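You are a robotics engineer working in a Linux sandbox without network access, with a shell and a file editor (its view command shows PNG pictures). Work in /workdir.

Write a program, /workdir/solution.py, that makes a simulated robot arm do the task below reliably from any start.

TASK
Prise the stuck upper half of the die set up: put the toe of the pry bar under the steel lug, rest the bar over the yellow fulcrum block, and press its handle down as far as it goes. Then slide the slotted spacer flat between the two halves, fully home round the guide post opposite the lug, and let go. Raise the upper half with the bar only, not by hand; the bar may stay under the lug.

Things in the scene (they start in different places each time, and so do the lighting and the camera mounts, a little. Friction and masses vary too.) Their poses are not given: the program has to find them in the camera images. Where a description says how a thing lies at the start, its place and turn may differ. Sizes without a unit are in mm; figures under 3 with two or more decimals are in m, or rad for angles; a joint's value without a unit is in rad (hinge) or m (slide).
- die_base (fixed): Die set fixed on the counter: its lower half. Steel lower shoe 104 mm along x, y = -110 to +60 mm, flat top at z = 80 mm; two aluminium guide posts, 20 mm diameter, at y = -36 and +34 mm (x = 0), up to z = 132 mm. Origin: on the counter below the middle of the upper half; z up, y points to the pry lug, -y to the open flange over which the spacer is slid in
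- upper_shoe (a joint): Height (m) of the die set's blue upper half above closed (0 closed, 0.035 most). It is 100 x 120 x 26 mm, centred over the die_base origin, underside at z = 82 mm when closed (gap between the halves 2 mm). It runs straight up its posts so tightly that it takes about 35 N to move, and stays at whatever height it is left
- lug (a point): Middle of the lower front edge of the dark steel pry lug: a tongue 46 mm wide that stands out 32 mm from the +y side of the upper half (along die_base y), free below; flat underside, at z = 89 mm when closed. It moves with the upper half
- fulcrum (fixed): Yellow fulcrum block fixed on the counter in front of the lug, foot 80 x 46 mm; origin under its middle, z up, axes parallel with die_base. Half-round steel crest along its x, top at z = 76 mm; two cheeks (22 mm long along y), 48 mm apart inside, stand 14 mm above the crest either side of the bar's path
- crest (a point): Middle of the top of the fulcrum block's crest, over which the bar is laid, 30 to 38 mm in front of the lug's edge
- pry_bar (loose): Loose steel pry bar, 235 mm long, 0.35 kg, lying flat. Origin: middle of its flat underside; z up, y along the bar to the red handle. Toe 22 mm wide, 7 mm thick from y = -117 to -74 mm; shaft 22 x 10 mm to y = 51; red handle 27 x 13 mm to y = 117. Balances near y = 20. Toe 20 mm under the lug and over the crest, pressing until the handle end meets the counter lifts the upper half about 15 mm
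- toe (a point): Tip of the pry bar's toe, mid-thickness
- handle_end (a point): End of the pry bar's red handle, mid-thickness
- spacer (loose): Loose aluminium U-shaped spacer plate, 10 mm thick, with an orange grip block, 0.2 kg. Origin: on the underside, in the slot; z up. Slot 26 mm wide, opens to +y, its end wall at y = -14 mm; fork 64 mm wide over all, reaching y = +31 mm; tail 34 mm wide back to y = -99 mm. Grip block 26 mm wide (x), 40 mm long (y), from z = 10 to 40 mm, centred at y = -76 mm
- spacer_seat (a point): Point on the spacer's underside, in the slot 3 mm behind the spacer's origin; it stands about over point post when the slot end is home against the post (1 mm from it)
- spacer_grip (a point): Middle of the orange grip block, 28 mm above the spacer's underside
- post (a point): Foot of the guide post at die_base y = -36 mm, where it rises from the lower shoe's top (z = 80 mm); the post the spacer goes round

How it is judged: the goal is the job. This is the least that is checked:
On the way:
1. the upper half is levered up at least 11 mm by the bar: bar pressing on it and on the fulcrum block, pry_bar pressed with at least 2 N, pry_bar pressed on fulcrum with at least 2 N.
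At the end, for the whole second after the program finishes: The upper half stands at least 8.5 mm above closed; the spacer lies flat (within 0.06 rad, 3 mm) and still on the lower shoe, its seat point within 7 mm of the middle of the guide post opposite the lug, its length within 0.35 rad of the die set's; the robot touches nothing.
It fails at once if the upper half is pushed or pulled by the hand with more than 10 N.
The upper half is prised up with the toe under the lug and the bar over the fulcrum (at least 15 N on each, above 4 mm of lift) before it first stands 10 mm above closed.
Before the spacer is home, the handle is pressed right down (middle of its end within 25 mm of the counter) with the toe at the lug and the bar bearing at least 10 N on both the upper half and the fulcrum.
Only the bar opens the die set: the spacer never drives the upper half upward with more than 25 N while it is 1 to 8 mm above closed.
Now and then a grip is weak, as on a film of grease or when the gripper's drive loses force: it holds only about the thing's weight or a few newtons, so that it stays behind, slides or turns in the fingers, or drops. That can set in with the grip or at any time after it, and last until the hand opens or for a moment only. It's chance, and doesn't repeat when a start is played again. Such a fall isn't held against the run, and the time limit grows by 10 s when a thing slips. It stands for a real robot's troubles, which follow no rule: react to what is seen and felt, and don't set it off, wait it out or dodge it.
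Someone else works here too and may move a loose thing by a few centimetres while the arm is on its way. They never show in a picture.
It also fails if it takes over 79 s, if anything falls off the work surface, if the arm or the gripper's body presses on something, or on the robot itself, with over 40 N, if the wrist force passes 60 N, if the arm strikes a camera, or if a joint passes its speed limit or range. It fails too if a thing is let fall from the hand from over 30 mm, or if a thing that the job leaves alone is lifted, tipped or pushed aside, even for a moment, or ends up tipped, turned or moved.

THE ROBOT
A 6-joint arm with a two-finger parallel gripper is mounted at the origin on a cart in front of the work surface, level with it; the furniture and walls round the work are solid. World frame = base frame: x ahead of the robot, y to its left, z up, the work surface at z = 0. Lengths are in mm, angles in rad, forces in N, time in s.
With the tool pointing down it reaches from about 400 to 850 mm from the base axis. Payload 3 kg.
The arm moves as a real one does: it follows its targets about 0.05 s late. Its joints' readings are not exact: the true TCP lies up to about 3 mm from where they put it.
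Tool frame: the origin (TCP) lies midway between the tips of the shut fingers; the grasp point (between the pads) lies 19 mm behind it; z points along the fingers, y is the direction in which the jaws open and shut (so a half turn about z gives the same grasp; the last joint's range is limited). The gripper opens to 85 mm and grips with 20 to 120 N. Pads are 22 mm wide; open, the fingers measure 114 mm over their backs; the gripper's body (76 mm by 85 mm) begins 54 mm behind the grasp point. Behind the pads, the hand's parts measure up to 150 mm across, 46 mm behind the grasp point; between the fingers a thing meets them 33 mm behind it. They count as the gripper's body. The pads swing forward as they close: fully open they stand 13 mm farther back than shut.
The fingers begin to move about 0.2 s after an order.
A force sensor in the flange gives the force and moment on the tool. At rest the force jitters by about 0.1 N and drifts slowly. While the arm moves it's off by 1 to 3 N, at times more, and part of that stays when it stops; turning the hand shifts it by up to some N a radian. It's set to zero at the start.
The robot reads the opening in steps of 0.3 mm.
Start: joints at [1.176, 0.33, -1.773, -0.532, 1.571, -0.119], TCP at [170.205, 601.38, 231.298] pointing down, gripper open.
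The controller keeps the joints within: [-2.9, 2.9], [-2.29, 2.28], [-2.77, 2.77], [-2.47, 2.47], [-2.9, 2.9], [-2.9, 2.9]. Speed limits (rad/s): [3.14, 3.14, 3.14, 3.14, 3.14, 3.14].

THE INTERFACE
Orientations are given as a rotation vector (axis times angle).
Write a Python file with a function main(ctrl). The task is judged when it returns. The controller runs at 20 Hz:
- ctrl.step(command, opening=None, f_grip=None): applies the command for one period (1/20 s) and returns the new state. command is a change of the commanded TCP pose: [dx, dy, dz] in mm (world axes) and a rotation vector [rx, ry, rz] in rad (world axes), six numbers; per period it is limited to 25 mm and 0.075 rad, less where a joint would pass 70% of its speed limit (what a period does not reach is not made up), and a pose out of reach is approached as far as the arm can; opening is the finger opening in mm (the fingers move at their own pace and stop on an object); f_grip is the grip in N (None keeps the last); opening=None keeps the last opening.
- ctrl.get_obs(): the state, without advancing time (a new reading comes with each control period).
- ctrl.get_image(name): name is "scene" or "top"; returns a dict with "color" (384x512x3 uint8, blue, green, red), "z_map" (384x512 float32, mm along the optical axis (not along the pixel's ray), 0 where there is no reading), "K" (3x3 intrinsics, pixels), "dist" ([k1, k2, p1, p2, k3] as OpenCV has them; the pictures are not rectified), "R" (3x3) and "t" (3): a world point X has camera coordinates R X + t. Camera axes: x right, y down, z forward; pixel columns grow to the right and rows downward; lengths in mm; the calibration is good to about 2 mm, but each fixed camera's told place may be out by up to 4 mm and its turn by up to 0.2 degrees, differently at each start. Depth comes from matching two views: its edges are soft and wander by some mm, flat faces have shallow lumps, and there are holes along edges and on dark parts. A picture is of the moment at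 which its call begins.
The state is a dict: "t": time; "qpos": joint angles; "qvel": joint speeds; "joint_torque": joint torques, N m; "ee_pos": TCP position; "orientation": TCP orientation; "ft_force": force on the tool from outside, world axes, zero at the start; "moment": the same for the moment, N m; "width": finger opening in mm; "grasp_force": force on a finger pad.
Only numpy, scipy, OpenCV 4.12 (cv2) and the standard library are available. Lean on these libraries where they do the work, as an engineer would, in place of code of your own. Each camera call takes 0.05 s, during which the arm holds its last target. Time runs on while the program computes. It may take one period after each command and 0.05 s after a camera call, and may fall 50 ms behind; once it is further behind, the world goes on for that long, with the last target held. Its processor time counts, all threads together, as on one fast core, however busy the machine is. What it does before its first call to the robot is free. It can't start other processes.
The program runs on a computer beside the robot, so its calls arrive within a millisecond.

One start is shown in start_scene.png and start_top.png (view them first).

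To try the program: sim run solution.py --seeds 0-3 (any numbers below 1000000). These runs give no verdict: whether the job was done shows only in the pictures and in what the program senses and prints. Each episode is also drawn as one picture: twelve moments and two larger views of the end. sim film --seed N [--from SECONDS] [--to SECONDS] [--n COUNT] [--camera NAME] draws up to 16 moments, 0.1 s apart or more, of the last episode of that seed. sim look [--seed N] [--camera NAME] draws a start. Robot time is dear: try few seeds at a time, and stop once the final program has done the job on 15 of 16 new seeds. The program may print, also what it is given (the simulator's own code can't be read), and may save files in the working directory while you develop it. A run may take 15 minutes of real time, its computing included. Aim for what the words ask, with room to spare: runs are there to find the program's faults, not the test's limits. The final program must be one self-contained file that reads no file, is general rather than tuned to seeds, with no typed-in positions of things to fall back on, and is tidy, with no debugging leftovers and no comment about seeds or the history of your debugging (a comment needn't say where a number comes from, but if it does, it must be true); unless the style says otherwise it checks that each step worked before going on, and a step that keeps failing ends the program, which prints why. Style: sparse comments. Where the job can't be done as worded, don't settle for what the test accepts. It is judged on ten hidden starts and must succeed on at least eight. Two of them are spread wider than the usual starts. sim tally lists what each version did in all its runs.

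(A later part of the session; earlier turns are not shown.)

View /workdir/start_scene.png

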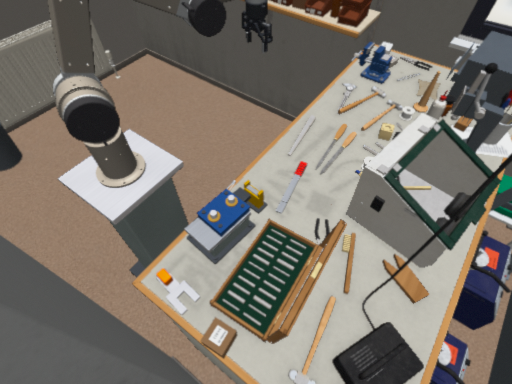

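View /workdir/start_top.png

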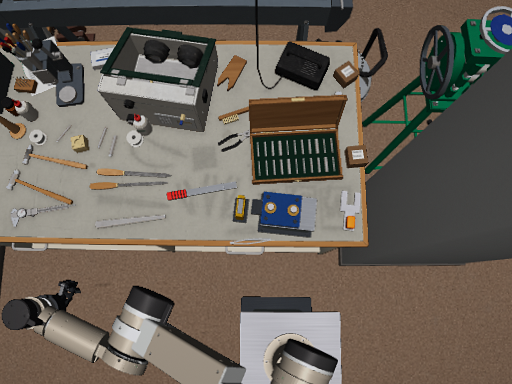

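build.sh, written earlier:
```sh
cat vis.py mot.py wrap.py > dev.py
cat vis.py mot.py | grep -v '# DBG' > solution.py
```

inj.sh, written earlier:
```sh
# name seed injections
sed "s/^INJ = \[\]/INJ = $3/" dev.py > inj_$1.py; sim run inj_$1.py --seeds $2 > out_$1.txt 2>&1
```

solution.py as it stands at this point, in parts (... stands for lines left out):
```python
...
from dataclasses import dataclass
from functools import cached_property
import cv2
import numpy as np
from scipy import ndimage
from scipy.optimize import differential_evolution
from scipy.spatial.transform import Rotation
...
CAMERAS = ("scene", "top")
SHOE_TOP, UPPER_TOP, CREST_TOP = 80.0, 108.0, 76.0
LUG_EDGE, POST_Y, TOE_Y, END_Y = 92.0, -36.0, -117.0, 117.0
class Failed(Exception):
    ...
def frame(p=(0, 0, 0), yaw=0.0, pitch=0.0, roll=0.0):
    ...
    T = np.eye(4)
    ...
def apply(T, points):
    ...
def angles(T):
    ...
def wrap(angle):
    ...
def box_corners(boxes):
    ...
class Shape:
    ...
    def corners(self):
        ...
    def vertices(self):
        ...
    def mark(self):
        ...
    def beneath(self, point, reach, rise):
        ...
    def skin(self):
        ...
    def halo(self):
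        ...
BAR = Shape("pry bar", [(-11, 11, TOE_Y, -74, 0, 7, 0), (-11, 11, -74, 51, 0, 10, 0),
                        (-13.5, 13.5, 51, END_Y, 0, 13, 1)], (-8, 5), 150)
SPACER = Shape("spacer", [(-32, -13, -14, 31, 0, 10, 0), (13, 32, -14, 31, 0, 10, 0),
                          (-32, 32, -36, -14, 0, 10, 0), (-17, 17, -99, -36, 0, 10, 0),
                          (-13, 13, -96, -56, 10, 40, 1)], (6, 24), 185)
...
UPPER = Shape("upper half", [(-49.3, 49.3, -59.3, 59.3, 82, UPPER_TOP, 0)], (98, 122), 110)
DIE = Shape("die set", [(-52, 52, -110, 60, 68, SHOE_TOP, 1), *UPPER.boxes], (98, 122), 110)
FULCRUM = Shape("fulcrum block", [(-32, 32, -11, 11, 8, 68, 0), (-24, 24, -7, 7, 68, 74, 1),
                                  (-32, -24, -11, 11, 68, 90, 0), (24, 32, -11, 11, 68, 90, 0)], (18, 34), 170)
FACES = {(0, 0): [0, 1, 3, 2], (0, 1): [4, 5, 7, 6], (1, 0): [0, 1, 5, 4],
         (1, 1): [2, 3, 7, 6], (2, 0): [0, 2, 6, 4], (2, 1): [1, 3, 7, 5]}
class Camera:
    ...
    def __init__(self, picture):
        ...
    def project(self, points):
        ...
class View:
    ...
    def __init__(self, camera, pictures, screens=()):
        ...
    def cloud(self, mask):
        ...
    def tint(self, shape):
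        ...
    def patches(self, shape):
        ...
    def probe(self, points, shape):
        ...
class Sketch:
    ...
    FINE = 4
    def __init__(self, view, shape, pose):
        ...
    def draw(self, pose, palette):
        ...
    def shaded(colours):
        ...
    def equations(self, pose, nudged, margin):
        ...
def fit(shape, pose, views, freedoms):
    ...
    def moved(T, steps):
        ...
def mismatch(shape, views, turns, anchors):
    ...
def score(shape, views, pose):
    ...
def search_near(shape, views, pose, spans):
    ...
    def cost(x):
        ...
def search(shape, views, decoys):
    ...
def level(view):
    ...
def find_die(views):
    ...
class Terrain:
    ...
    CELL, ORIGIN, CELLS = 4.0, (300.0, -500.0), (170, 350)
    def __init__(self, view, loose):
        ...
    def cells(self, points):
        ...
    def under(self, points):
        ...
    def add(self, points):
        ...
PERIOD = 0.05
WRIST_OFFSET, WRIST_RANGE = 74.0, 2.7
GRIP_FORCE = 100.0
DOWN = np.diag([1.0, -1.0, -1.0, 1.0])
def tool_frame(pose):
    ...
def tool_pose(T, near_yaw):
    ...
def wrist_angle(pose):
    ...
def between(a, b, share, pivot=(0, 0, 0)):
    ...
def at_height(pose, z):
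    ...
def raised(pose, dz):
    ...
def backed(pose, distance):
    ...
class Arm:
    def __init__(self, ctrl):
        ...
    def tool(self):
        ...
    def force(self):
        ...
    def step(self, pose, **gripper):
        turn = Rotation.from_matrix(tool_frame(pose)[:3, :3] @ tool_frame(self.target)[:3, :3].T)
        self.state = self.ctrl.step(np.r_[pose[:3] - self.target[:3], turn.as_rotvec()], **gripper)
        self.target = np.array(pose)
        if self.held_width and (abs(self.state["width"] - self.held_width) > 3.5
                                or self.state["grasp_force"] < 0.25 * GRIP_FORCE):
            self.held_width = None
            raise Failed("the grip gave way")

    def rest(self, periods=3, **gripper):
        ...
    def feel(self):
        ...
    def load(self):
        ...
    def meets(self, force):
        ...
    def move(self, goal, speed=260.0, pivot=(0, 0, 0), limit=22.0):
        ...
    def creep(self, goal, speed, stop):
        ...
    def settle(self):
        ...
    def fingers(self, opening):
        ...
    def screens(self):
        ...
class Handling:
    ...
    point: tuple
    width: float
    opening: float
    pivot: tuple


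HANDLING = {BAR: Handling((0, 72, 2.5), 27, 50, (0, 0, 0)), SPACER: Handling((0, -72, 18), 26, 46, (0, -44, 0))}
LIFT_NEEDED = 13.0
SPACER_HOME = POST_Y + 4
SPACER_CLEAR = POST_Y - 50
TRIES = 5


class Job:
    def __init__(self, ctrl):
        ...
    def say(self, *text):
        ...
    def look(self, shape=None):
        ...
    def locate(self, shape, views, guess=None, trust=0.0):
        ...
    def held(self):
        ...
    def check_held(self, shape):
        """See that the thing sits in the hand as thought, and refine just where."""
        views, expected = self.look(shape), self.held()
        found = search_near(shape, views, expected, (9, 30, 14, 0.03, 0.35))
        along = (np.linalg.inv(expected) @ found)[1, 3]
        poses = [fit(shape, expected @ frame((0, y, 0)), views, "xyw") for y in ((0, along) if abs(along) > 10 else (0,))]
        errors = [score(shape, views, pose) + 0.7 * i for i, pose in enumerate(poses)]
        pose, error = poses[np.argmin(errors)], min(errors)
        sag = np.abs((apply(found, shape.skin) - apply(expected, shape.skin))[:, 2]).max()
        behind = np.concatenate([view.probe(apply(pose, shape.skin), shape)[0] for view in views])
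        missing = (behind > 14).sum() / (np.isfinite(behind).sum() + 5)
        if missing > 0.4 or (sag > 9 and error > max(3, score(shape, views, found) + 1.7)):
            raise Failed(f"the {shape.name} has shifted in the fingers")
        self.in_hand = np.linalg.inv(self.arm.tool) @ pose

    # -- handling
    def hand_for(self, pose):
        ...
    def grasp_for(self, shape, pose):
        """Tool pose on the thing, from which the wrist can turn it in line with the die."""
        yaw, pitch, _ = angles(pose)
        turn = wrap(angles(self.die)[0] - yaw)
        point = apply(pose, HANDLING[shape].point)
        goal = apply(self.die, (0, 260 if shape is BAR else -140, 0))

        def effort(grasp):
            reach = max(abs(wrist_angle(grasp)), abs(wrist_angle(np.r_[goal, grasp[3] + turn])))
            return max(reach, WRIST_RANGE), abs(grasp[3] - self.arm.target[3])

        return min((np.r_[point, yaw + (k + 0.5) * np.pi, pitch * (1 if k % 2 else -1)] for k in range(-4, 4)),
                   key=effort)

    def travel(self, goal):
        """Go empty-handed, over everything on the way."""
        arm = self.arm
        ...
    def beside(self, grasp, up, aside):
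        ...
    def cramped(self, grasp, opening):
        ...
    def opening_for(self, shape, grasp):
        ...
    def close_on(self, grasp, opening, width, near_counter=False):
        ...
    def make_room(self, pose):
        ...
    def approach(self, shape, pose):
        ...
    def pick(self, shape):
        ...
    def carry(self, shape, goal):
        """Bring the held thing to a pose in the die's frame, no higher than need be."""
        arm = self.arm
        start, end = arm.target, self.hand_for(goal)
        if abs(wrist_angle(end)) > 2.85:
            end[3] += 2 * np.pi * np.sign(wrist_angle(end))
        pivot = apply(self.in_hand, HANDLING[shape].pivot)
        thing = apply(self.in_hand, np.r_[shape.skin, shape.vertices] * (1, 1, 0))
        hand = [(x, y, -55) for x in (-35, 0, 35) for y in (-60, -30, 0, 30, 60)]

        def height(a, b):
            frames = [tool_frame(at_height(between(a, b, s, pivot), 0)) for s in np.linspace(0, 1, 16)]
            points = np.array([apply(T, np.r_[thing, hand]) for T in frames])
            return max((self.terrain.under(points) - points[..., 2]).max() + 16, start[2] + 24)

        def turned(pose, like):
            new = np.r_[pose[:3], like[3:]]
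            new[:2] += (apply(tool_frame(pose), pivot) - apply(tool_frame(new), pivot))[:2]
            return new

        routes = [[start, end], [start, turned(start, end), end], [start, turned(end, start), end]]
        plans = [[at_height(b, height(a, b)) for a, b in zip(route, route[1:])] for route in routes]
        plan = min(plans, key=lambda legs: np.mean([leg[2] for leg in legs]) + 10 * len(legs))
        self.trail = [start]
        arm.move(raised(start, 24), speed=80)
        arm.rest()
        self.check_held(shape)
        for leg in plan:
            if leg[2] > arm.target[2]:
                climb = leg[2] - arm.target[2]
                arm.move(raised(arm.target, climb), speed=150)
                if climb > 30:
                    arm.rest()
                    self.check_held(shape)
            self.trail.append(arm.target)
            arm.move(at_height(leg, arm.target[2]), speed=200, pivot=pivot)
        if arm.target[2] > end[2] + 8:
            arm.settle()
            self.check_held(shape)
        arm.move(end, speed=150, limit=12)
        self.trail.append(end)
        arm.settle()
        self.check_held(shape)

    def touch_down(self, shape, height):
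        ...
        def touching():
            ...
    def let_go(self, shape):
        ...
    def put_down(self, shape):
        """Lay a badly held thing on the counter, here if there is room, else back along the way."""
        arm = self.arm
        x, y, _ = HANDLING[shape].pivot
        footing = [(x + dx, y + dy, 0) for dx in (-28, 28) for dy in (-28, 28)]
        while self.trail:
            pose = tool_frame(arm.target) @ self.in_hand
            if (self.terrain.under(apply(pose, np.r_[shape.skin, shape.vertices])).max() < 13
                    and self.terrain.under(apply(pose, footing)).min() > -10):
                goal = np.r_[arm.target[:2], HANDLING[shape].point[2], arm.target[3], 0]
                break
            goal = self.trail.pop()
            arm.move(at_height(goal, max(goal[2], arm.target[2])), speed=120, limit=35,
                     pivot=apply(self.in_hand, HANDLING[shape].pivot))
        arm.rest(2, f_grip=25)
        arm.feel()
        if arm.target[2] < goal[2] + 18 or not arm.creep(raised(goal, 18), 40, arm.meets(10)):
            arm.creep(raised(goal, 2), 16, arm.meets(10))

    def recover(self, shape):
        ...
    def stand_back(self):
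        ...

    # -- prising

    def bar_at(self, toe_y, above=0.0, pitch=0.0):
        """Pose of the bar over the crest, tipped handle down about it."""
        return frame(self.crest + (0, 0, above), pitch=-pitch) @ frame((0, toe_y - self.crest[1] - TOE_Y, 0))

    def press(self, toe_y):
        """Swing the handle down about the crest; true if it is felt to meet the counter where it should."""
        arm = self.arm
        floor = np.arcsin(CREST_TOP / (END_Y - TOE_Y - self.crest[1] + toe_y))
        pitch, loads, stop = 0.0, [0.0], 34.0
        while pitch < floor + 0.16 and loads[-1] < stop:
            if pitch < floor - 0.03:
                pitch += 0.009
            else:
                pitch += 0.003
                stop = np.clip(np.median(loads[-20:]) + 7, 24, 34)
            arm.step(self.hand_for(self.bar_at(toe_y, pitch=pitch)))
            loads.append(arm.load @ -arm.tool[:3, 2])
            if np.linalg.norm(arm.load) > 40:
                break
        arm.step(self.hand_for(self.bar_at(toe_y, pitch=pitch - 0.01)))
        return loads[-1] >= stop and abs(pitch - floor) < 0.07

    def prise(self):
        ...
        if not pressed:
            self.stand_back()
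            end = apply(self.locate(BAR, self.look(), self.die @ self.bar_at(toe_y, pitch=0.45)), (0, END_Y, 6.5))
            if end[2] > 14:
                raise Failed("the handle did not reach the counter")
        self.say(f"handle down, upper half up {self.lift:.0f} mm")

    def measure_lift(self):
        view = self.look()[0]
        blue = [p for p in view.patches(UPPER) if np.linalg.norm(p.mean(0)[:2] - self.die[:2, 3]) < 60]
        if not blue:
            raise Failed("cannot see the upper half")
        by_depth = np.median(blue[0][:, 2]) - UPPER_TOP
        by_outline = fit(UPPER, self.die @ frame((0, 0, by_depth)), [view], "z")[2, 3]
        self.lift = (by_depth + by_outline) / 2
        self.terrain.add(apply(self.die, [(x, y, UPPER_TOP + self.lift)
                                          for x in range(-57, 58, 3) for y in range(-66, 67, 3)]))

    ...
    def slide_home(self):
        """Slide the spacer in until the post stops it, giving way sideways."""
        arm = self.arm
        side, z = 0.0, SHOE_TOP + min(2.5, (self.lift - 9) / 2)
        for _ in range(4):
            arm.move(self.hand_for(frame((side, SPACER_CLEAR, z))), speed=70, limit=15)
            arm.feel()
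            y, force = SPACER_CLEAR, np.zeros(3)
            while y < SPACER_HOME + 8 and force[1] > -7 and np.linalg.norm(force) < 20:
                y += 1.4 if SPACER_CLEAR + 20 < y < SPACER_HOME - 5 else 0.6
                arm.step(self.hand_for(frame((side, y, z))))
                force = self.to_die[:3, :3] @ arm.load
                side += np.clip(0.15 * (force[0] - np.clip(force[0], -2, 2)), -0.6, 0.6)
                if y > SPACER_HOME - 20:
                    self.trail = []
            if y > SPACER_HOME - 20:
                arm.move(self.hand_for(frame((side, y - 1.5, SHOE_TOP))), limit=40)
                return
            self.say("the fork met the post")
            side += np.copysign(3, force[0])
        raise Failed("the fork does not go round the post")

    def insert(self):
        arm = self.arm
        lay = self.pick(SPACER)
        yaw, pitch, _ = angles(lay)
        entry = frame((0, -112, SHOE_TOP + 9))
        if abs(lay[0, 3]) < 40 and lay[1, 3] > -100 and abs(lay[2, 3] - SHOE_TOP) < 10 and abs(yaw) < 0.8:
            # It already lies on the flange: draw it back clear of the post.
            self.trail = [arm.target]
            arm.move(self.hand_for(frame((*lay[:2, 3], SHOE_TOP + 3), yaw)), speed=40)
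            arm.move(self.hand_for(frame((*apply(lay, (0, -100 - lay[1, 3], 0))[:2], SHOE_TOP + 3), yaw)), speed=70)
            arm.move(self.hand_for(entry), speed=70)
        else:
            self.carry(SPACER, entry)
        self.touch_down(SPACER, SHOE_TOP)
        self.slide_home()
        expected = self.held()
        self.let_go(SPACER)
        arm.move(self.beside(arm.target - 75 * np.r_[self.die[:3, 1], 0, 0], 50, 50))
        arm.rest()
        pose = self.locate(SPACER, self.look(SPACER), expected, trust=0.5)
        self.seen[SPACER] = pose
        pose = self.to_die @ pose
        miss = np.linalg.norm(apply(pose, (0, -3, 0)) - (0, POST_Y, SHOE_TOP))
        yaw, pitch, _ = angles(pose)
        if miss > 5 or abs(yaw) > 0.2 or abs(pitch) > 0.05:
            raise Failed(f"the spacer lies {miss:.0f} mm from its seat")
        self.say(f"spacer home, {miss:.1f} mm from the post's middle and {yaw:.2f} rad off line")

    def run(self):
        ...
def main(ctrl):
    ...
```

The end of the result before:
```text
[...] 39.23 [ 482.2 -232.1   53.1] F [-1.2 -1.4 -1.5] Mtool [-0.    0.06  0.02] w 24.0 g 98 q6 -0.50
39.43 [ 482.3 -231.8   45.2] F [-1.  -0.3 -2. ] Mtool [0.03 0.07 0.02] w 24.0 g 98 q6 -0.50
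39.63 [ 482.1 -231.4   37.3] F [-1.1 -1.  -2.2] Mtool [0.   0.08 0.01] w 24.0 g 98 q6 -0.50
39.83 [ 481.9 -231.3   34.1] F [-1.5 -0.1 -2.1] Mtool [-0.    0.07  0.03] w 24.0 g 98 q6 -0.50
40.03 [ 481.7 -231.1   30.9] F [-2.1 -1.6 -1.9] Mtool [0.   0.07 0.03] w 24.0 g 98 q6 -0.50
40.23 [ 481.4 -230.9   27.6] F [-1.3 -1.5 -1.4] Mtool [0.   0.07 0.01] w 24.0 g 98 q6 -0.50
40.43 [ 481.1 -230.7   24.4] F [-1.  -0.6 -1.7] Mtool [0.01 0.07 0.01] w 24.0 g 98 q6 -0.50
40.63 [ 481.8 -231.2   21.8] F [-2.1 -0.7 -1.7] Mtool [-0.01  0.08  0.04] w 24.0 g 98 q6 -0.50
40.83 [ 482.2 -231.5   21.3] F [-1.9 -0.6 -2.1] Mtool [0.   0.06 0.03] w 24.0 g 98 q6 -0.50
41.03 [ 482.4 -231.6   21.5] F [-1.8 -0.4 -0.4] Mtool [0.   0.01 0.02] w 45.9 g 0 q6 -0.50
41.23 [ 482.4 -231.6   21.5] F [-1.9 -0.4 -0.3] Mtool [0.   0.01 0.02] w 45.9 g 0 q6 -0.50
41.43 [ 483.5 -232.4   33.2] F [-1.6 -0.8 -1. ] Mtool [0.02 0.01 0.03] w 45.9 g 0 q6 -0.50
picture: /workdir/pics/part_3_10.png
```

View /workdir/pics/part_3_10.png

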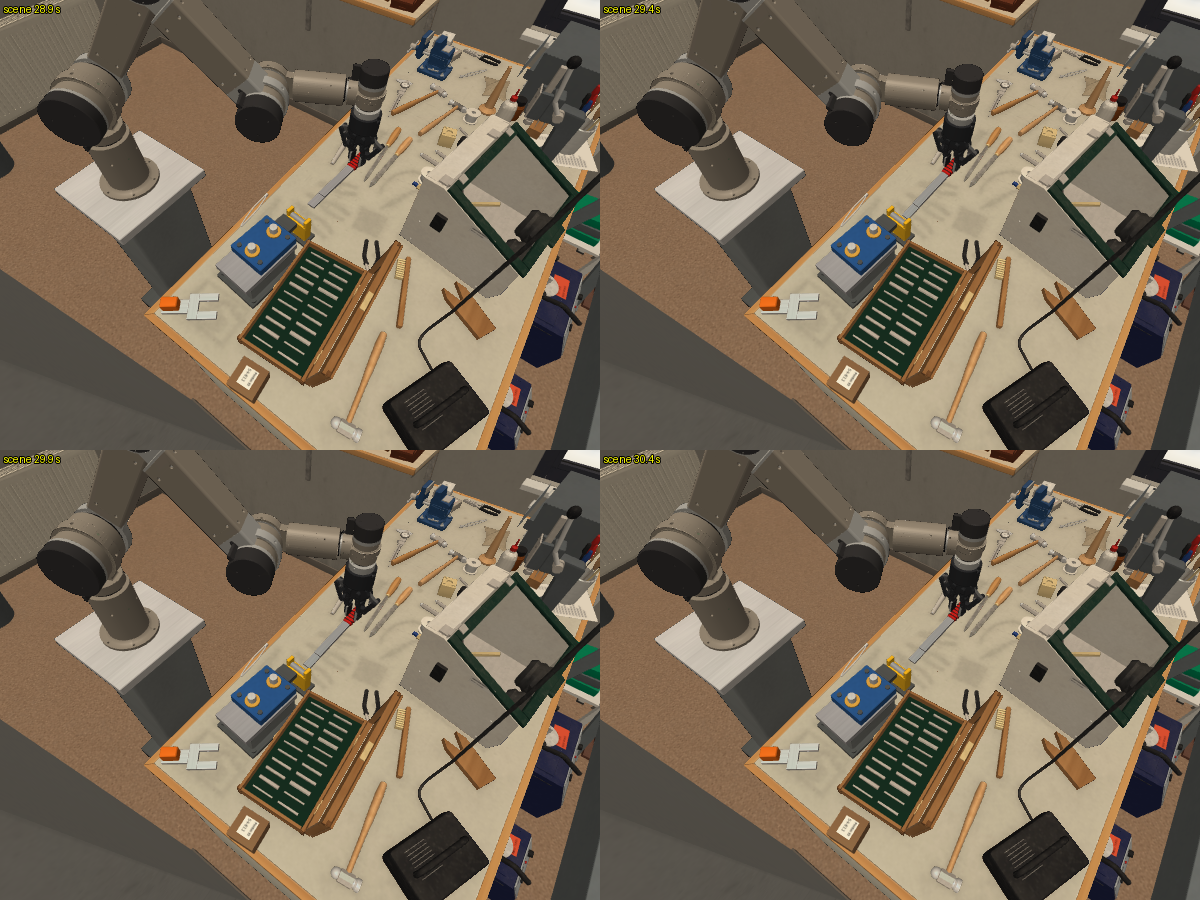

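```bash
cd /workdir; python3 - <<'E'
def rep(a,b):
    global s
    assert s.count(a)==1,(s.count(a),a)
    s=s.replace(a,b)
def block(a,b,new):
    global s
    i=s.index(a);j=s.index(b,i);s=s[:i]+new+s[j:]
s=open('mot.py').read()
rep("self.held_width) > 3.5","self.held_width) > 0.8")
rep("        arm.rest(2, f_grip=25)\n","")
rep('''            raise Failed(f"the {shape.name} has shifted in the fingers")
        self.in_hand = np.linalg.inv(self.arm.tool) @ pose
''','''            raise Failed(f"the {shape.name} has shifted in the fingers")
        if visible >= 12:
            self.in_hand = np.linalg.inv(self.arm.tool) @ pose
''')
rep("        missing = (behind > 14).sum() / (np.isfinite(behind).sum() + 5)\n","        visible = np.isfinite(behind).sum()\n        missing = (behind > 14).sum() / (visible + 5)\n")
rep('''        self.say("   missing", round(missing, 2), np.isfinite(behind).sum())  # DBG\n''','''        if missing > 0.1 or visible < 12: self.say("   missing", round(missing, 2), visible)  # DBG\n''')
rep('''        point = apply(pose, HANDLING[shape].point)
''','''        point, tilt = apply(pose, HANDLING[shape].point), np.clip(pitch, -0.5, 0.5)
''')
rep("pitch * (1 if k % 2 else -1)]","tilt if k % 2 else -tilt]")
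block("        def height(a, b):","        def turned(",'''        def leg_between(a, b):
            """The leg's end at a safe height, and its cost; passing over clutter costs extra."""
            frames = [tool_frame(at_height(between(a, b, s, pivot), 0)) for s in np.linspace(0, 1, 16)]
            points = np.array([apply(T, np.r_[thing, hand]) for T in frames])
            ground = self.terrain.under(points)
            z = max((ground - points[..., 2]).max() + 16, start[2] + 24)
            return at_height(b, z), z + 200 * (ground[:, :len(thing)] > 8).mean()

''')
block("        plans = [[","        self.say(\"plan\"",'''        plans = [[leg_between(a, b) for a, b in zip(route, route[1:])] for route in routes]
        plan = [leg for leg, _ in min(plans, key=lambda legs: np.mean([c for _, c in legs]) + 10 * len(legs))]
''')
rep('''        if arm.target[2] > end[2] + 8:
            arm.settle()
            self.check_held(shape)
        arm.move(end, speed=150, limit=12)
        self.trail.append(end)
        arm.settle()
        self.check_held(shape)
''','''        if arm.target[2] < end[2]:
            arm.move(end, speed=150)
        self.trail.append(arm.target)
        arm.settle()
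        self.check_held(shape)
        arm.move(self.hand_for(goal), speed=60, limit=10)
''')
block("    def press(self","    def measure_lift",'''    def press(self, toe_y, pitch):
        """Swing the handle down about the crest; true if it is felt to meet the counter where it should."""
        arm = self.arm
        toe_arm = self.crest[1] - toe_y
        floor = np.arcsin(CREST_TOP / (END_Y - TOE_Y - toe_arm))
        bearing = (TOE_PLAY + self.lift) / toe_arm + 0.05
        loads, stop, lost = [0.0], 34.0, 0.0
        # If the fingers slide on, the handle rides up into their linkage.
        while pitch < floor + 0.13 and loads[-1] < stop and lost < 0.07 and np.linalg.norm(arm.load) < 40:
            step = 0.009
            if pitch > floor - 0.03:
                step, stop = 0.003, np.clip(np.median(loads[-20:]) + 7, 25, 34)
            pitch += step
            arm.step(self.hand_for(self.bar_at(toe_y, pitch=pitch)))
            loads.append(arm.load @ -arm.tool[:3, 2])
            if pitch > bearing and loads[-1] < 9:
                lost += step
        self.say("press", round(pitch, 3), round(floor, 3), round(lost, 3), np.round(loads[::2], 0))  # DBG
        arm.step(self.hand_for(self.bar_at(toe_y, pitch=pitch - 0.01)))
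        return loads[-1] >= stop and abs(pitch - floor) < 0.07

    def set_bar(self):
        """Grip the bar and get it over the crest, toe under the lug; returns the toe's y and the pitch."""
        arm = self.arm
        lay = self.pick(BAR)
        yaw, pitch, _ = angles(lay)
        crest = apply(np.linalg.inv(lay), self.crest)
        toe_y = self.crest[1] - crest[1] + TOE_Y
        staging = self.bar_at(self.crest[1] + 45, 12)
        if abs(crest[0]) < 18 and TOE_Y < crest[1] < 10 and abs(crest[2]) < 9 and abs(yaw) < 0.5:
            if 19 < LUG_EDGE - toe_y < 29 and abs(crest[0]) < 7 and abs(yaw) < 0.1:
                self.in_hand = np.linalg.inv(arm.tool) @ self.die @ self.bar_at(toe_y, pitch=-pitch)
                return toe_y, -pitch
            arm.move(self.hand_for(self.bar_at(toe_y, 3)), speed=60, pivot=apply(self.in_hand, crest))
            arm.move(self.hand_for(self.bar_at(LUG_EDGE + 10, 3)), speed=60, limit=12)
            self.trail = [self.hand_for(staging)]
            arm.move(raised(arm.target, 6))
        else:
            self.carry(BAR, staging)
            arm.move(self.hand_for(self.bar_at(LUG_EDGE + 10, 10)), speed=80, limit=8)
        self.touch_down(BAR, CREST_TOP)
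        toe_y = LUG_EDGE - (23 if self.lift < 10 else 26)
        if arm.creep(self.hand_for(self.bar_at(toe_y, 1)), 30, arm.meets(8)):
            raise Failed("the toe did not go under the lug")
        self.trail = []
        arm.rest(2)
        return toe_y, 0.0

    def prise(self):
        arm = self.arm
        if BAR not in self.seen:
            self.measure_lift()
        toe_y, pitch = self.set_bar()
        pressed = self.press(toe_y, pitch)
        self.let_go(BAR)
        arm.move(np.r_[arm.target[:2], max(arm.target[2], 130), arm.target[3], 0])
        self.measure_lift()
        if self.lift < LIFT_NEEDED:
            raise Failed(f"the upper half rose only {self.lift:.0f} mm")
        if not pressed:
            self.stand_back()
            end = apply(self.locate(BAR, self.look(), self.die @ self.bar_at(toe_y, pitch=0.45)), (0, END_Y, 6.5))
            self.say("end", end)  # DBG
            if end[2] > 13:
                raise Failed("the handle did not reach the counter")
        self.say(f"handle down, upper half up {self.lift:.0f} mm")

''')
rep("LIFT_NEEDED = 13.0","TOE_PLAY = 6.0\nLIFT_NEEDED = 13.0")
rep("entry = frame((0, -112, SHOE_TOP + 9))","entry = frame((0, -110, SHOE_TOP + 9))")
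rep('''            arm.move(self.hand_for(frame((*apply(lay, (0, -100 - lay[1, 3], 0))[:2], SHOE_TOP + 3), yaw)), speed=70)
''','''            clear = apply(lay, (0, -100 - lay[1, 3], 0))
            arm.move(self.hand_for(frame((*clear[:2], SHOE_TOP + 3), yaw)), speed=70)
''')
open('mot.py','w').write(s)
E
sh build.sh
sh inj.sh a 9 "[(1,'F>10 and 40<z<58',27.15,99,8),(3,'t>6 and z<103',26.2,99,4)]" &
sh inj.sh b 11 "[(1,'80<z<86 and t>6',27.6,99,4),(3,'z>112',26.05,99,3)]" &
sed 's/        side, z = 0.0, SHOE/        side, z = 7.0, SHOE/' dev.py > inj_c.py; sim run inj_c.py --seeds 20 > out_c.txt &
wait; cut -c1-180 out_a.txt out_b.txt out_c.txt
```

```text
seed 9: ran (68.38 s, 0.97 s of it while the program computed)
  peaks (forces smoothed over 0.04 s; joint_speed as a share of its limit): {'wrist_N': 37.5, 'joint_speed': 0.49}; upsets: ['pry_bar was moved 22 mm at 2.4 s']
  printed:
      0.0 s: locate pry bar [577.4 333.5   0.7  36.   -0.5] [577.  336.8   0.   37.2   0. ] [2.  1.3]
      0.0 s: locate spacer [ 478.6 -161.9   -0.8  -76.7    0.2] [ 479.8 -163.     0.   -78.4    0. ] [1.8 1. ]
      3.0 s: locate pry bar [557.2 321.6   0.8  37.7   0.1] [557.6 326.4   0.   37.2   0. ] [578.2 339.3   0.   35.3   0. ] [2.1 1.4 7. ]
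      3.0 s: the pry bar is not where it was
      3.8 s: locate pry bar [558.9 321.6   0.9  38.2   0. ] [557.6 326.4  -0.   37.2   0. ] [557.6 326.3   0.   37.2   0. ] [2.  1.3 1.3]
      6.5 s: counter -2.1 -3.4
      7.2 s: grip 23.712 98 [-0.2 -1.8  0.5] 4.9
      7.2 s: plan [27]
      7.9 s: held pry bar [ 42.5 300.8  23.4  40.2   0. ] [ 1.8 -1.7  0.  -0.9  0. ] found [-3.4  2.4 -1.1 -0.6  1.5] 4.0 [1.5] 1.0
      9.8 s: held pry bar [ -0.6 288.9  87.8  -0.4  -0. ] [-2.7  0.3 -0.   0.6 -0. ] found [-1.9  1.1 -2.1 -0.7  1.1] 4.1 [1.5] 1.1
     12.9 s: touch 0.5 [0.6 1.6 1.6 1.6 2.  2.4]
     13.2 s: held pry bar [ -0.4 219.7  76.9   0.1   0. ] [ 0.5  0.9  0.   0.1 -0. ] found [-0.5  2.6 -1.2  0.8 -0.2] 1.6 [1.5] 1.2
    INJECT 15.775
     19.0 s: press 0.549 0.454 0.072 [ 0.  0.  1.  1.  1.  2.  2. 12. 19. 19. 19. 19. 21. 19. 14. 10. 10. 10. 12. 11. 11. 11. 12. 12. 12. 12. 11. 10. 11. 11. 10. 10.  8.  5.  6.  5
     20.7 s: lift 5.5 5.8
     20.7 s: try 1 with the pry bar failed: the upper half rose only 6 mm
     22.4 s: lift 5.5 6.0
     22.6 s: locate pry bar [508.2 214.   64.6  -5.2 -11.3] [509.  212.5  66.3  -4.4 -12.1] [2.5 2. ]
     23.5 s: locate pry bar [507.5 209.1  64.1  -5.3 -10.5] [508.9 212.4  66.4  -4.2 -12.2] [508.9 212.3  66.3  -4.1 -12.2] [2.6 2.2 2.2]
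     26.0 s: grip 24.024 98 [-3.3 -0.4  4.5] 54.0
     28.1 s: press 0.483 0.455 0.0 [ 0. 13. 21. 21. 21. 22. 22. 22. 22. 23. 23. 23. 23. 23. 23. 24. 23. 23. 23. 23. 23. 31.]
     29.8 s: lift 19.4 19.9
     29.8 s: handle down, upper half up 20 mm
     32.9 s: locate spacer [ 481.9 -159.5   -0.3  -75.1   -0. ] [ 479.9 -163.     0.   -78.5    0. ] [ 479.9 -163.1    0.   -78.5    0. ] [1.9 1.  1. ]
     35.5 s: grip 24.024 97 [-4.7 -1.  10.9] 18.9
     35.5 s: plan [82, 118]
     36.1 s: held spacer [  -2.3 -190.4   24.   -75.3    0. ] [-1.8  0.5  0.  -0.7 -0. ] found [-3.4 -0.6  0.  -0.4  0.5] 0.8 [1.1] 0.9
     36.9 s: held spacer [  -5.4 -188.9   62.1  -75.7   -0.2] [ 0.7  0.4  0.  -0.4  0. ] found [ 0.9  0.3 -1.  -0.2 -0.8] 1.3 [1.] 0.8
     39.2 s: held spacer [ -45.  -156.1   98.5   -0.9   -0. ] [ 3.1  1.5  0.   0.1 -0. ] found [ 3.3 -0.  -2.   0.9 -0.4] 2.2 [1.7] 1.3
     40.1 s: held spacer [   1.8 -108.3  101.3   -1.1    0. ] [-0.7 -0.5  0.  -0.2 -0. ] found [-2.4 -3.7 -1.4  1.4  1.7] 4.1 [1.8] 0.9
    INJECT 41.4333
     41.8 s: touch -0.5 [0.5 0.6 0.4 0.8 2.7 2.6]
     42.0 s: try 1 with the spacer failed: the grip gave way
     50.7 s: locate spacer [489.8 -84.   75.   -5.8  48.5] [488.8 -88.1  73.   -3.7  48.9] [2.  1.7]
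     52.6 s: locate spacer [ 413.8 -130.6   82.4   66.7   49.4] [ 418.9 -116.6   52.8   57.4   26.4] [488.7 -88.1  72.8  -4.1  49.3] [3.1 3.8 1.3]
     55.4 s: grip 24.336 98 [-3.9 -3.8  8. ] 30.5
     55.4 s: plan [56, 118]
     56.0 s: held spacer [   0.1 -116.6   96.1   -0.2   49.4] [ 0.6 -0.5  0.6  0.1 -0. ] found [ 1.4 -0.1 -1.6  1.3  0.4] 1.9 [2.6] 1.3
     57.4 s: held spacer [   1.1 -124.9  160.8   -0.4   49.4] [-0.   0.1 -0.1 -0.2  0. ] found [ 1.9  4.9 -2.5  0.  -1.1] 3.8 [2.3] 1.1
     58.7 s: held spacer [   1.5 -108.4  103.6   -0.6    0. ] [-1.   4.7  0.  -0.3 -0. ] found [ 4.1  0.3 -0.9 -0.3 -2.1] 2.3 [1.5] 1.1
     58.7 s:    missing 0.0 6
     60.5 s: touch 1.2 [ 0.5 -0.2  0.2  0.1  1.3  4.2]
     60.9 s: held spacer [  -0.8 -105.3   81.9   -0.2    0.1] [-0.6  4.6 -0.  -0.1 -0. ] found [ -7.8 -18.3 -26.2   1.1 -19.3] 35.0 [1.9 2.7] 1.2
     60.9 s:    missing 0.0 5
     64.9 s: home -33.2 -0.1 [-1.6 -7.2  1.1]
     66.8 s: locate spacer [491.9  -0.8  81.2  -1.6   2. ] [492.9  -5.   80.   -3.1   0. ] [493.   -5.2  80.   -3.2   0. ] [1.8 1.2 0.8]
     66.8 s: spacer home, 1.0 mm from the post's middle and 0.01 rad off line
    LOG /workdir/data/r344328666.pkl
seed 9 drawn, picture: /workdir/pics/film_27_9.png
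1 run
seed 11: ran (67.88 s, 0.88 s of it while the program computed)
  peaks (forces smoothed over 0.04 s; joint_speed as a share of its limit): {'wrist_N': 32.9, 'joint_speed': 0.47}
  printed:
      0.0 s: locate pry bar [502.2 304.    0.2  76.7  -0.2] [504.1 305.6   0.   75.7   0. ] [2.  1.2]
      0.0 s: locate spacer [ 433.  -206.     0.2 -158.2    0.2] [ 431.7 -206.5    0.  -158.8    0. ] [1.9 1. ]
      3.2 s: locate pry bar [507.5 303.6  -0.2  77.4  -0.2] [504.  305.5   0.   75.8   0. ] [503.6 305.6  -0.   75.8   0. ] [2.  1.1 1.1]
      5.7 s: counter -2.3 -3.4
      6.4 s: grip 24.024 98 [-4.1 -1.1  5.3] 4.7
      6.4 s: plan [29]
      7.1 s: held pry bar [  1.3 263.2  23.2  84.    0.2] [-1.2  0.2 -0.   0.1 -0. ] found [ 0.1  0.2 -1.5  1.3  1.2] 3.7 [1.5] 0.8
      9.9 s: held pry bar [ -4.5 282.6  88.    0.5  -0.1] [-2.9 -8.7 -0.   0.4 -0. ] found [-0.2 -4.  -2.5 -1.   0.2] 2.8 [1.9] 1.0
    INJECT 12.7417
     13.0 s: touch -1.6 [-0.1 -0.2  0.2 -0.4  2.9  3.9]
     13.2 s: try 1 with the pry bar failed: the grip gave way
     20.0 s: lift -0.6 0.4
     20.2 s: locate pry bar [492.2 259.4  43.3  -8.4 -21.2] [494.4 261.6  41.5  -8.4 -21. ] [2.1 1.3]
     21.3 s: locate pry bar [494.5 261.1  42.2  -7.8 -20.8] [494.3 261.9  41.4  -8.3 -20.8] [494.3 261.8  41.4  -8.3 -20.9] [2.1 1.2 1.2]
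     23.9 s: grip 24.336 97 [-12.5   4.   26.4] 18.9
     25.6 s: touch -3.6 [1.2 1.5 1.3 1.6 2.  2.2]
     25.9 s: held pry bar [ -4.8 219.7  76.8   1.4  -0.2] [-4.3  1.2 -0.   1.5 -0. ] found [-0.6 -0.4  2.5  1.3  0.3] 3.0 [2.] 1.1
     31.1 s: press 0.507 0.452 0.0 [ 0.  1.  1.  1.  2.  2.  0.  1.  4. 17. 16. 16. 16. 16. 17. 17. 17. 17. 17. 17. 17. 17. 17. 17. 17. 18. 18. 18. 17. 18. 18. 18. 18. 18. 18. 18. 
     32.9 s: lift 19.2 20.4
     32.9 s: handle down, upper half up 20 mm
     35.9 s: locate spacer [ 429.5 -208.2    0.6 -160.2   -0.2] [ 431.9 -206.2    0.  -158.9    0. ] [ 431.9 -206.2    0.  -158.9    0. ] [1.8 1.1 1.1]
     38.4 s: grip 24.024 97 [-1.1  4.7 10.5] 18.9
     38.4 s: plan [59, 119]
     39.0 s: held spacer [   3.7 -252.6   24.  -149.3    0.1] [ 1.4 -0.7  0.   1.6 -0. ] found [ 1.8 -2.3 -0.1 -0.  -1.4] 2.1 [0.9] 0.9
    INJECT 43.05
     43.2 s: held spacer [ -24.5 -165.5   98.6    1.3    0.1] [-6.8  3.3 -0.  -0.4  0. ] found [ -4.3 -10.1 -19.2  -0.1 -14.3] 25.6 [2.9 3.7] 2.2
     43.2 s:    missing 0.31 43
     44.2 s: held spacer [  -0.3 -119.2  102.6    1.8   -0. ] [  4.  -10.3  -0.    0.7   0. ] found [  3.2 -38.1 -12.7  -1.4 -16. ] 19.9 [4.3 4.5] 2.7
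     44.2 s:    missing 0.88 35
     44.2 s: try 1 with the spacer failed: the spacer has shifted in the fingers
     51.5 s: locate spacer [ 452.5 -125.9    0.4    5.9    0.1] [ 450.9 -127.3    0.     6.5    0. ] [1.9 1. ]
     52.4 s: locate spacer [ 449.7 -128.5    0.7    8.6    0.7] [ 450.9 -127.3    0.     6.6    0. ] [ 450.9 -127.3    0.     6.5    0. ] [1.8 0.9 0.9]
     55.0 s: grip 24.024 97 [-8.   8.7 18.4] 19.0
     55.0 s: plan [42, 119]
     55.7 s: held spacer [   9.7 -171.6   24.1   12.7   -0. ] [-2.4  0.4 -0.  -1.9  0. ] found [-1.5  4.  -1.2 -0.6  3.5] 6.8 [1.3] 1.1
     57.3 s: held spacer [  19.7 -169.1   99.9   -1.3    0.1] [ 1.2 -1.2  0.   0.5 -0. ] found [ 1.4 -2.2 -0.7  0.7  0.5] 1.5 [1.1] 1.0
     58.2 s: held spacer [  -1.9 -110.7  100.8   -1.9    0.1] [-0.9  0.1 -0.  -0.5  0. ] found [ 1.6 -0.2 -0.8  0.4  0.1] 1.0 [1.4] 1.0
     60.1 s: touch 0.2 [ 0.7  0.9 -0.   0.6  2.   5.4]
     60.4 s: held spacer [  -1.1 -109.5   81.8   -0.1    0.1] [-0.1  0.1 -0.  -0.1  0. ] found [-0.3  0.1 -0.2 -0.9  1.1] 1.9 [1.2] 1.0
     64.4 s: home -32.0 0.0 [ -0.4 -10.3   2.8]
     66.3 s: locate spacer [458.6  12.5  80.8  -5.9   1.2] [459.4  10.9  80.   -6.6   0. ] [459.8  10.8  80.   -6.8   0. ] [1.9 1.1 0.5]
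     66.3 s: spacer home, 1.3 mm from the post's middle and 0.02 rad off line
    LOG /workdir/data/r629645116.pkl
seed 11 drawn, picture: /workdir/pics/film_29_11.png
1 run
seed 20: ran (65.74 s, 0.84 s of it while the program computed)
  peaks (forces smoothed over 0.04 s; joint_speed as a share of its limit): {'wrist_N': 34.3, 'joint_speed': 0.41}; upsets: ['pry_bar was moved 26 mm at 2.1 s']
  printed:
      0.0 s: locate pry bar [566.6 262.7   0.3 -84.5  -0.7] [566.8 263.1   0.  -84.9   0. ] [1.9 1.1]
      0.0 s: locate spacer [ 412.8 -217.    -0.5   73.9    0.7] [ 415.1 -221.1   -0.    71.5    0. ] [2.  1.3]
      3.7 s: locate pry bar [545.4 277.7  -0.3 -83.7  -0.6] [546.7 278.7   0.  -84.4   0. ] [552.2 260.   -0.  -72.3   0. ] [2.1 1.4 3.4]
      3.7 s: the pry bar is not where it was
      4.5 s: locate pry bar [547.6 276.4  -0.  -84.8  -0.4] [546.2 278.8   0.  -84.3   0. ] [546.2 278.8   0.  -84.3   0. ] [2.2 1.4 1.4]
      7.2 s: counter -2.0 -3.4
      7.9 s: grip 23.712 99 [3.5 1.5 1.9] 4.9
      7.9 s: plan [28]
      8.6 s: held pry bar [ 72.2 248.8  23.7 -84.2  -0.2] [ 0.6 -1.3 -0.   0.2  0. ] found [ 3.2 -1.4 -2.1  0.5  0.4] 2.8 [1.6] 1.0
     11.4 s: held pry bar [ -3.6 286.2  87.9   0.3   0. ] [-3.6  3.8 -0.   0.  -0. ] found [-4.3  3.8 -1.2  0.3  0.6] 2.3 [1.3] 1.0
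     14.4 s: touch 0.5 [0.3 0.7 1.1 1.7 2.1 2.7]
     14.7 s: held pry bar [ -0.7 221.2  77.2  -0.3   0. ] [-0.5  2.2 -0.  -0.3  0. ] found [ 2.3  2.5 -0.4 -0.7  0.7] 1.7 [1.2] 0.9
     19.4 s: press 0.465 0.434 0.0 [ 0.  1.  0.  0.  2.  1.  2.  7. 18. 18. 18. 18. 18. 19. 20. 19. 19. 18. 19. 18. 20. 20. 19. 19. 19. 21. 19. 20. 19. 19. 19. 20. 25.]
     21.1 s: lift 16.9 18.4
     21.1 s: handle down, upper half up 18 mm
     24.5 s: locate spacer [ 413.  -222.1    0.9   72.     1.2] [ 414.7 -220.6    0.    71.8    0. ] [ 414.8 -220.6    0.    71.7    0. ] [2.  1.5 1.6]
     27.0 s: grip 24.024 97 [-6.6  5.  15.3] 18.8
     27.0 s: plan [42, 120]
     27.7 s: held spacer [ -58.6 -250.4   24.3   72.5   -0.1] [-1.6  0.9  0.   0.8 -0. ] found [-3.7 -1.   8.1  1.4  6.9] 11.0 [2.1] 1.6
     27.7 s:    missing 0.0 7
     30.3 s: held spacer [ -18.6 -220.6  101.3   -0.4   -0. ] [-1.  -3.6 -0.  -0.4 -0. ] found [-2.2 -6.3 -0.6  1.   2.2] 4.1 [1.4] 1.1
     31.6 s: held spacer [  -1.3 -112.   101.9   -0.5   -0.1] [-0.4  1.5  0.  -0.  -0. ] found [-3.   2.1 -1.1  0.1  0.4] 1.8 [1.2] 1.0
     33.4 s: touch 0.4 [0.  0.7 0.2 0.6 3.2 6.8]
     33.7 s: held spacer [  -1.  -109.6   81.2    0.    -0. ] [ 0.1 -0.1  0.   0.  -0. ] found [-1.5 -1.3 -0.   0.8  0.8] 1.3 [1.1] 0.9
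     35.7 s: home -74.0 7.0 [ 0.4 -7.8  0.8]
     35.7 s: the fork met the post
     37.1 s: home -75.2 10.0 [ 1.4 -7.   3.6]
     37.1 s: the fork met the post
     38.4 s: home -75.8 13.0 [  1.8 -11.2   2.9]
     38.4 s: the fork met the post
     39.7 s: home -75.8 16.2 [  3.1 -12.4   3.8]
     39.7 s: the fork met the post
     39.7 s: try 1 with the spacer failed: the fork does not go round the post
     47.8 s: locate spacer [ 457.3 -194.3   -0.6   -0.2    0.7] [ 455.1 -193.6   -0.    -0.5    0. ] [1.9 1.3]
     48.7 s: locate spacer [ 455.4 -193.2    1.1    2.1    2.4] [ 455.2 -193.5    0.    -0.6    0. ] [ 455.2 -193.5   -0.    -0.6    0. ] [1.7 1.3 1.3]
     51.3 s: grip 24.024 97 [-11.7   5.5  17.3] 18.8
     51.3 s: plan [42, 120]
     51.9 s: held spacer [ -17.6 -221.8   24.3   -1.7   -0. ] [-0.6  0.1  0.  -1.  -0. ] found [-5.1  1.8 -2.4  0.2  1.2] 4.3 [1.6] 1.1
     53.2 s: held spacer [ -19.9 -220.5  101.    -0.7    0. ] [ 0.3 -0.5  0.   0.2 -0. ] found [-0.5 -0.3 -0.3 -0.4  0.9] 1.7 [1.1] 0.9
     54.5 s: held spacer [  -0.8 -108.4  101.8   -0.5   -0.1] [-0.7  1.5  0.   0.2 -0. ] found [-3.8 -3.  -0.8 -0.1  1.3] 2.9 [1.2] 0.9
     56.3 s: touch 0.4 [-1.1 -1.  -0.5  0.4  3.   5.2]
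     56.6 s: held spacer [  -0.9 -110.7   81.3   -0.2   -0. ] [ 0.3 -1.2  0.  -0.2  0. ] found [-0.1 -2.  -1.2 -1.3  0.8] 2.4 [1.2] 1.0
     58.6 s: home -74.0 7.0 [-1.9 -8.5  0.6]
     58.6 s: the fork met the post
     62.2 s: home -32.0 3.4 [-1.8 -8.4  0.5]
     64.0 s: locate spacer [477.2  -2.7  81.1   0.9   1.2] [474.6  -5.9  80.    1.7   0. ] [474.6  -5.9  80.    1.8   0. ] [2.  1.5 1. ]
     64.0 s: spacer home, 2.5 mm from the post's middle and 0.03 rad off line
    LOG /workdir/data/r751581099.pkl
seed 20 drawn, picture: /workdir/pics/film_28_20.png
1 run
```

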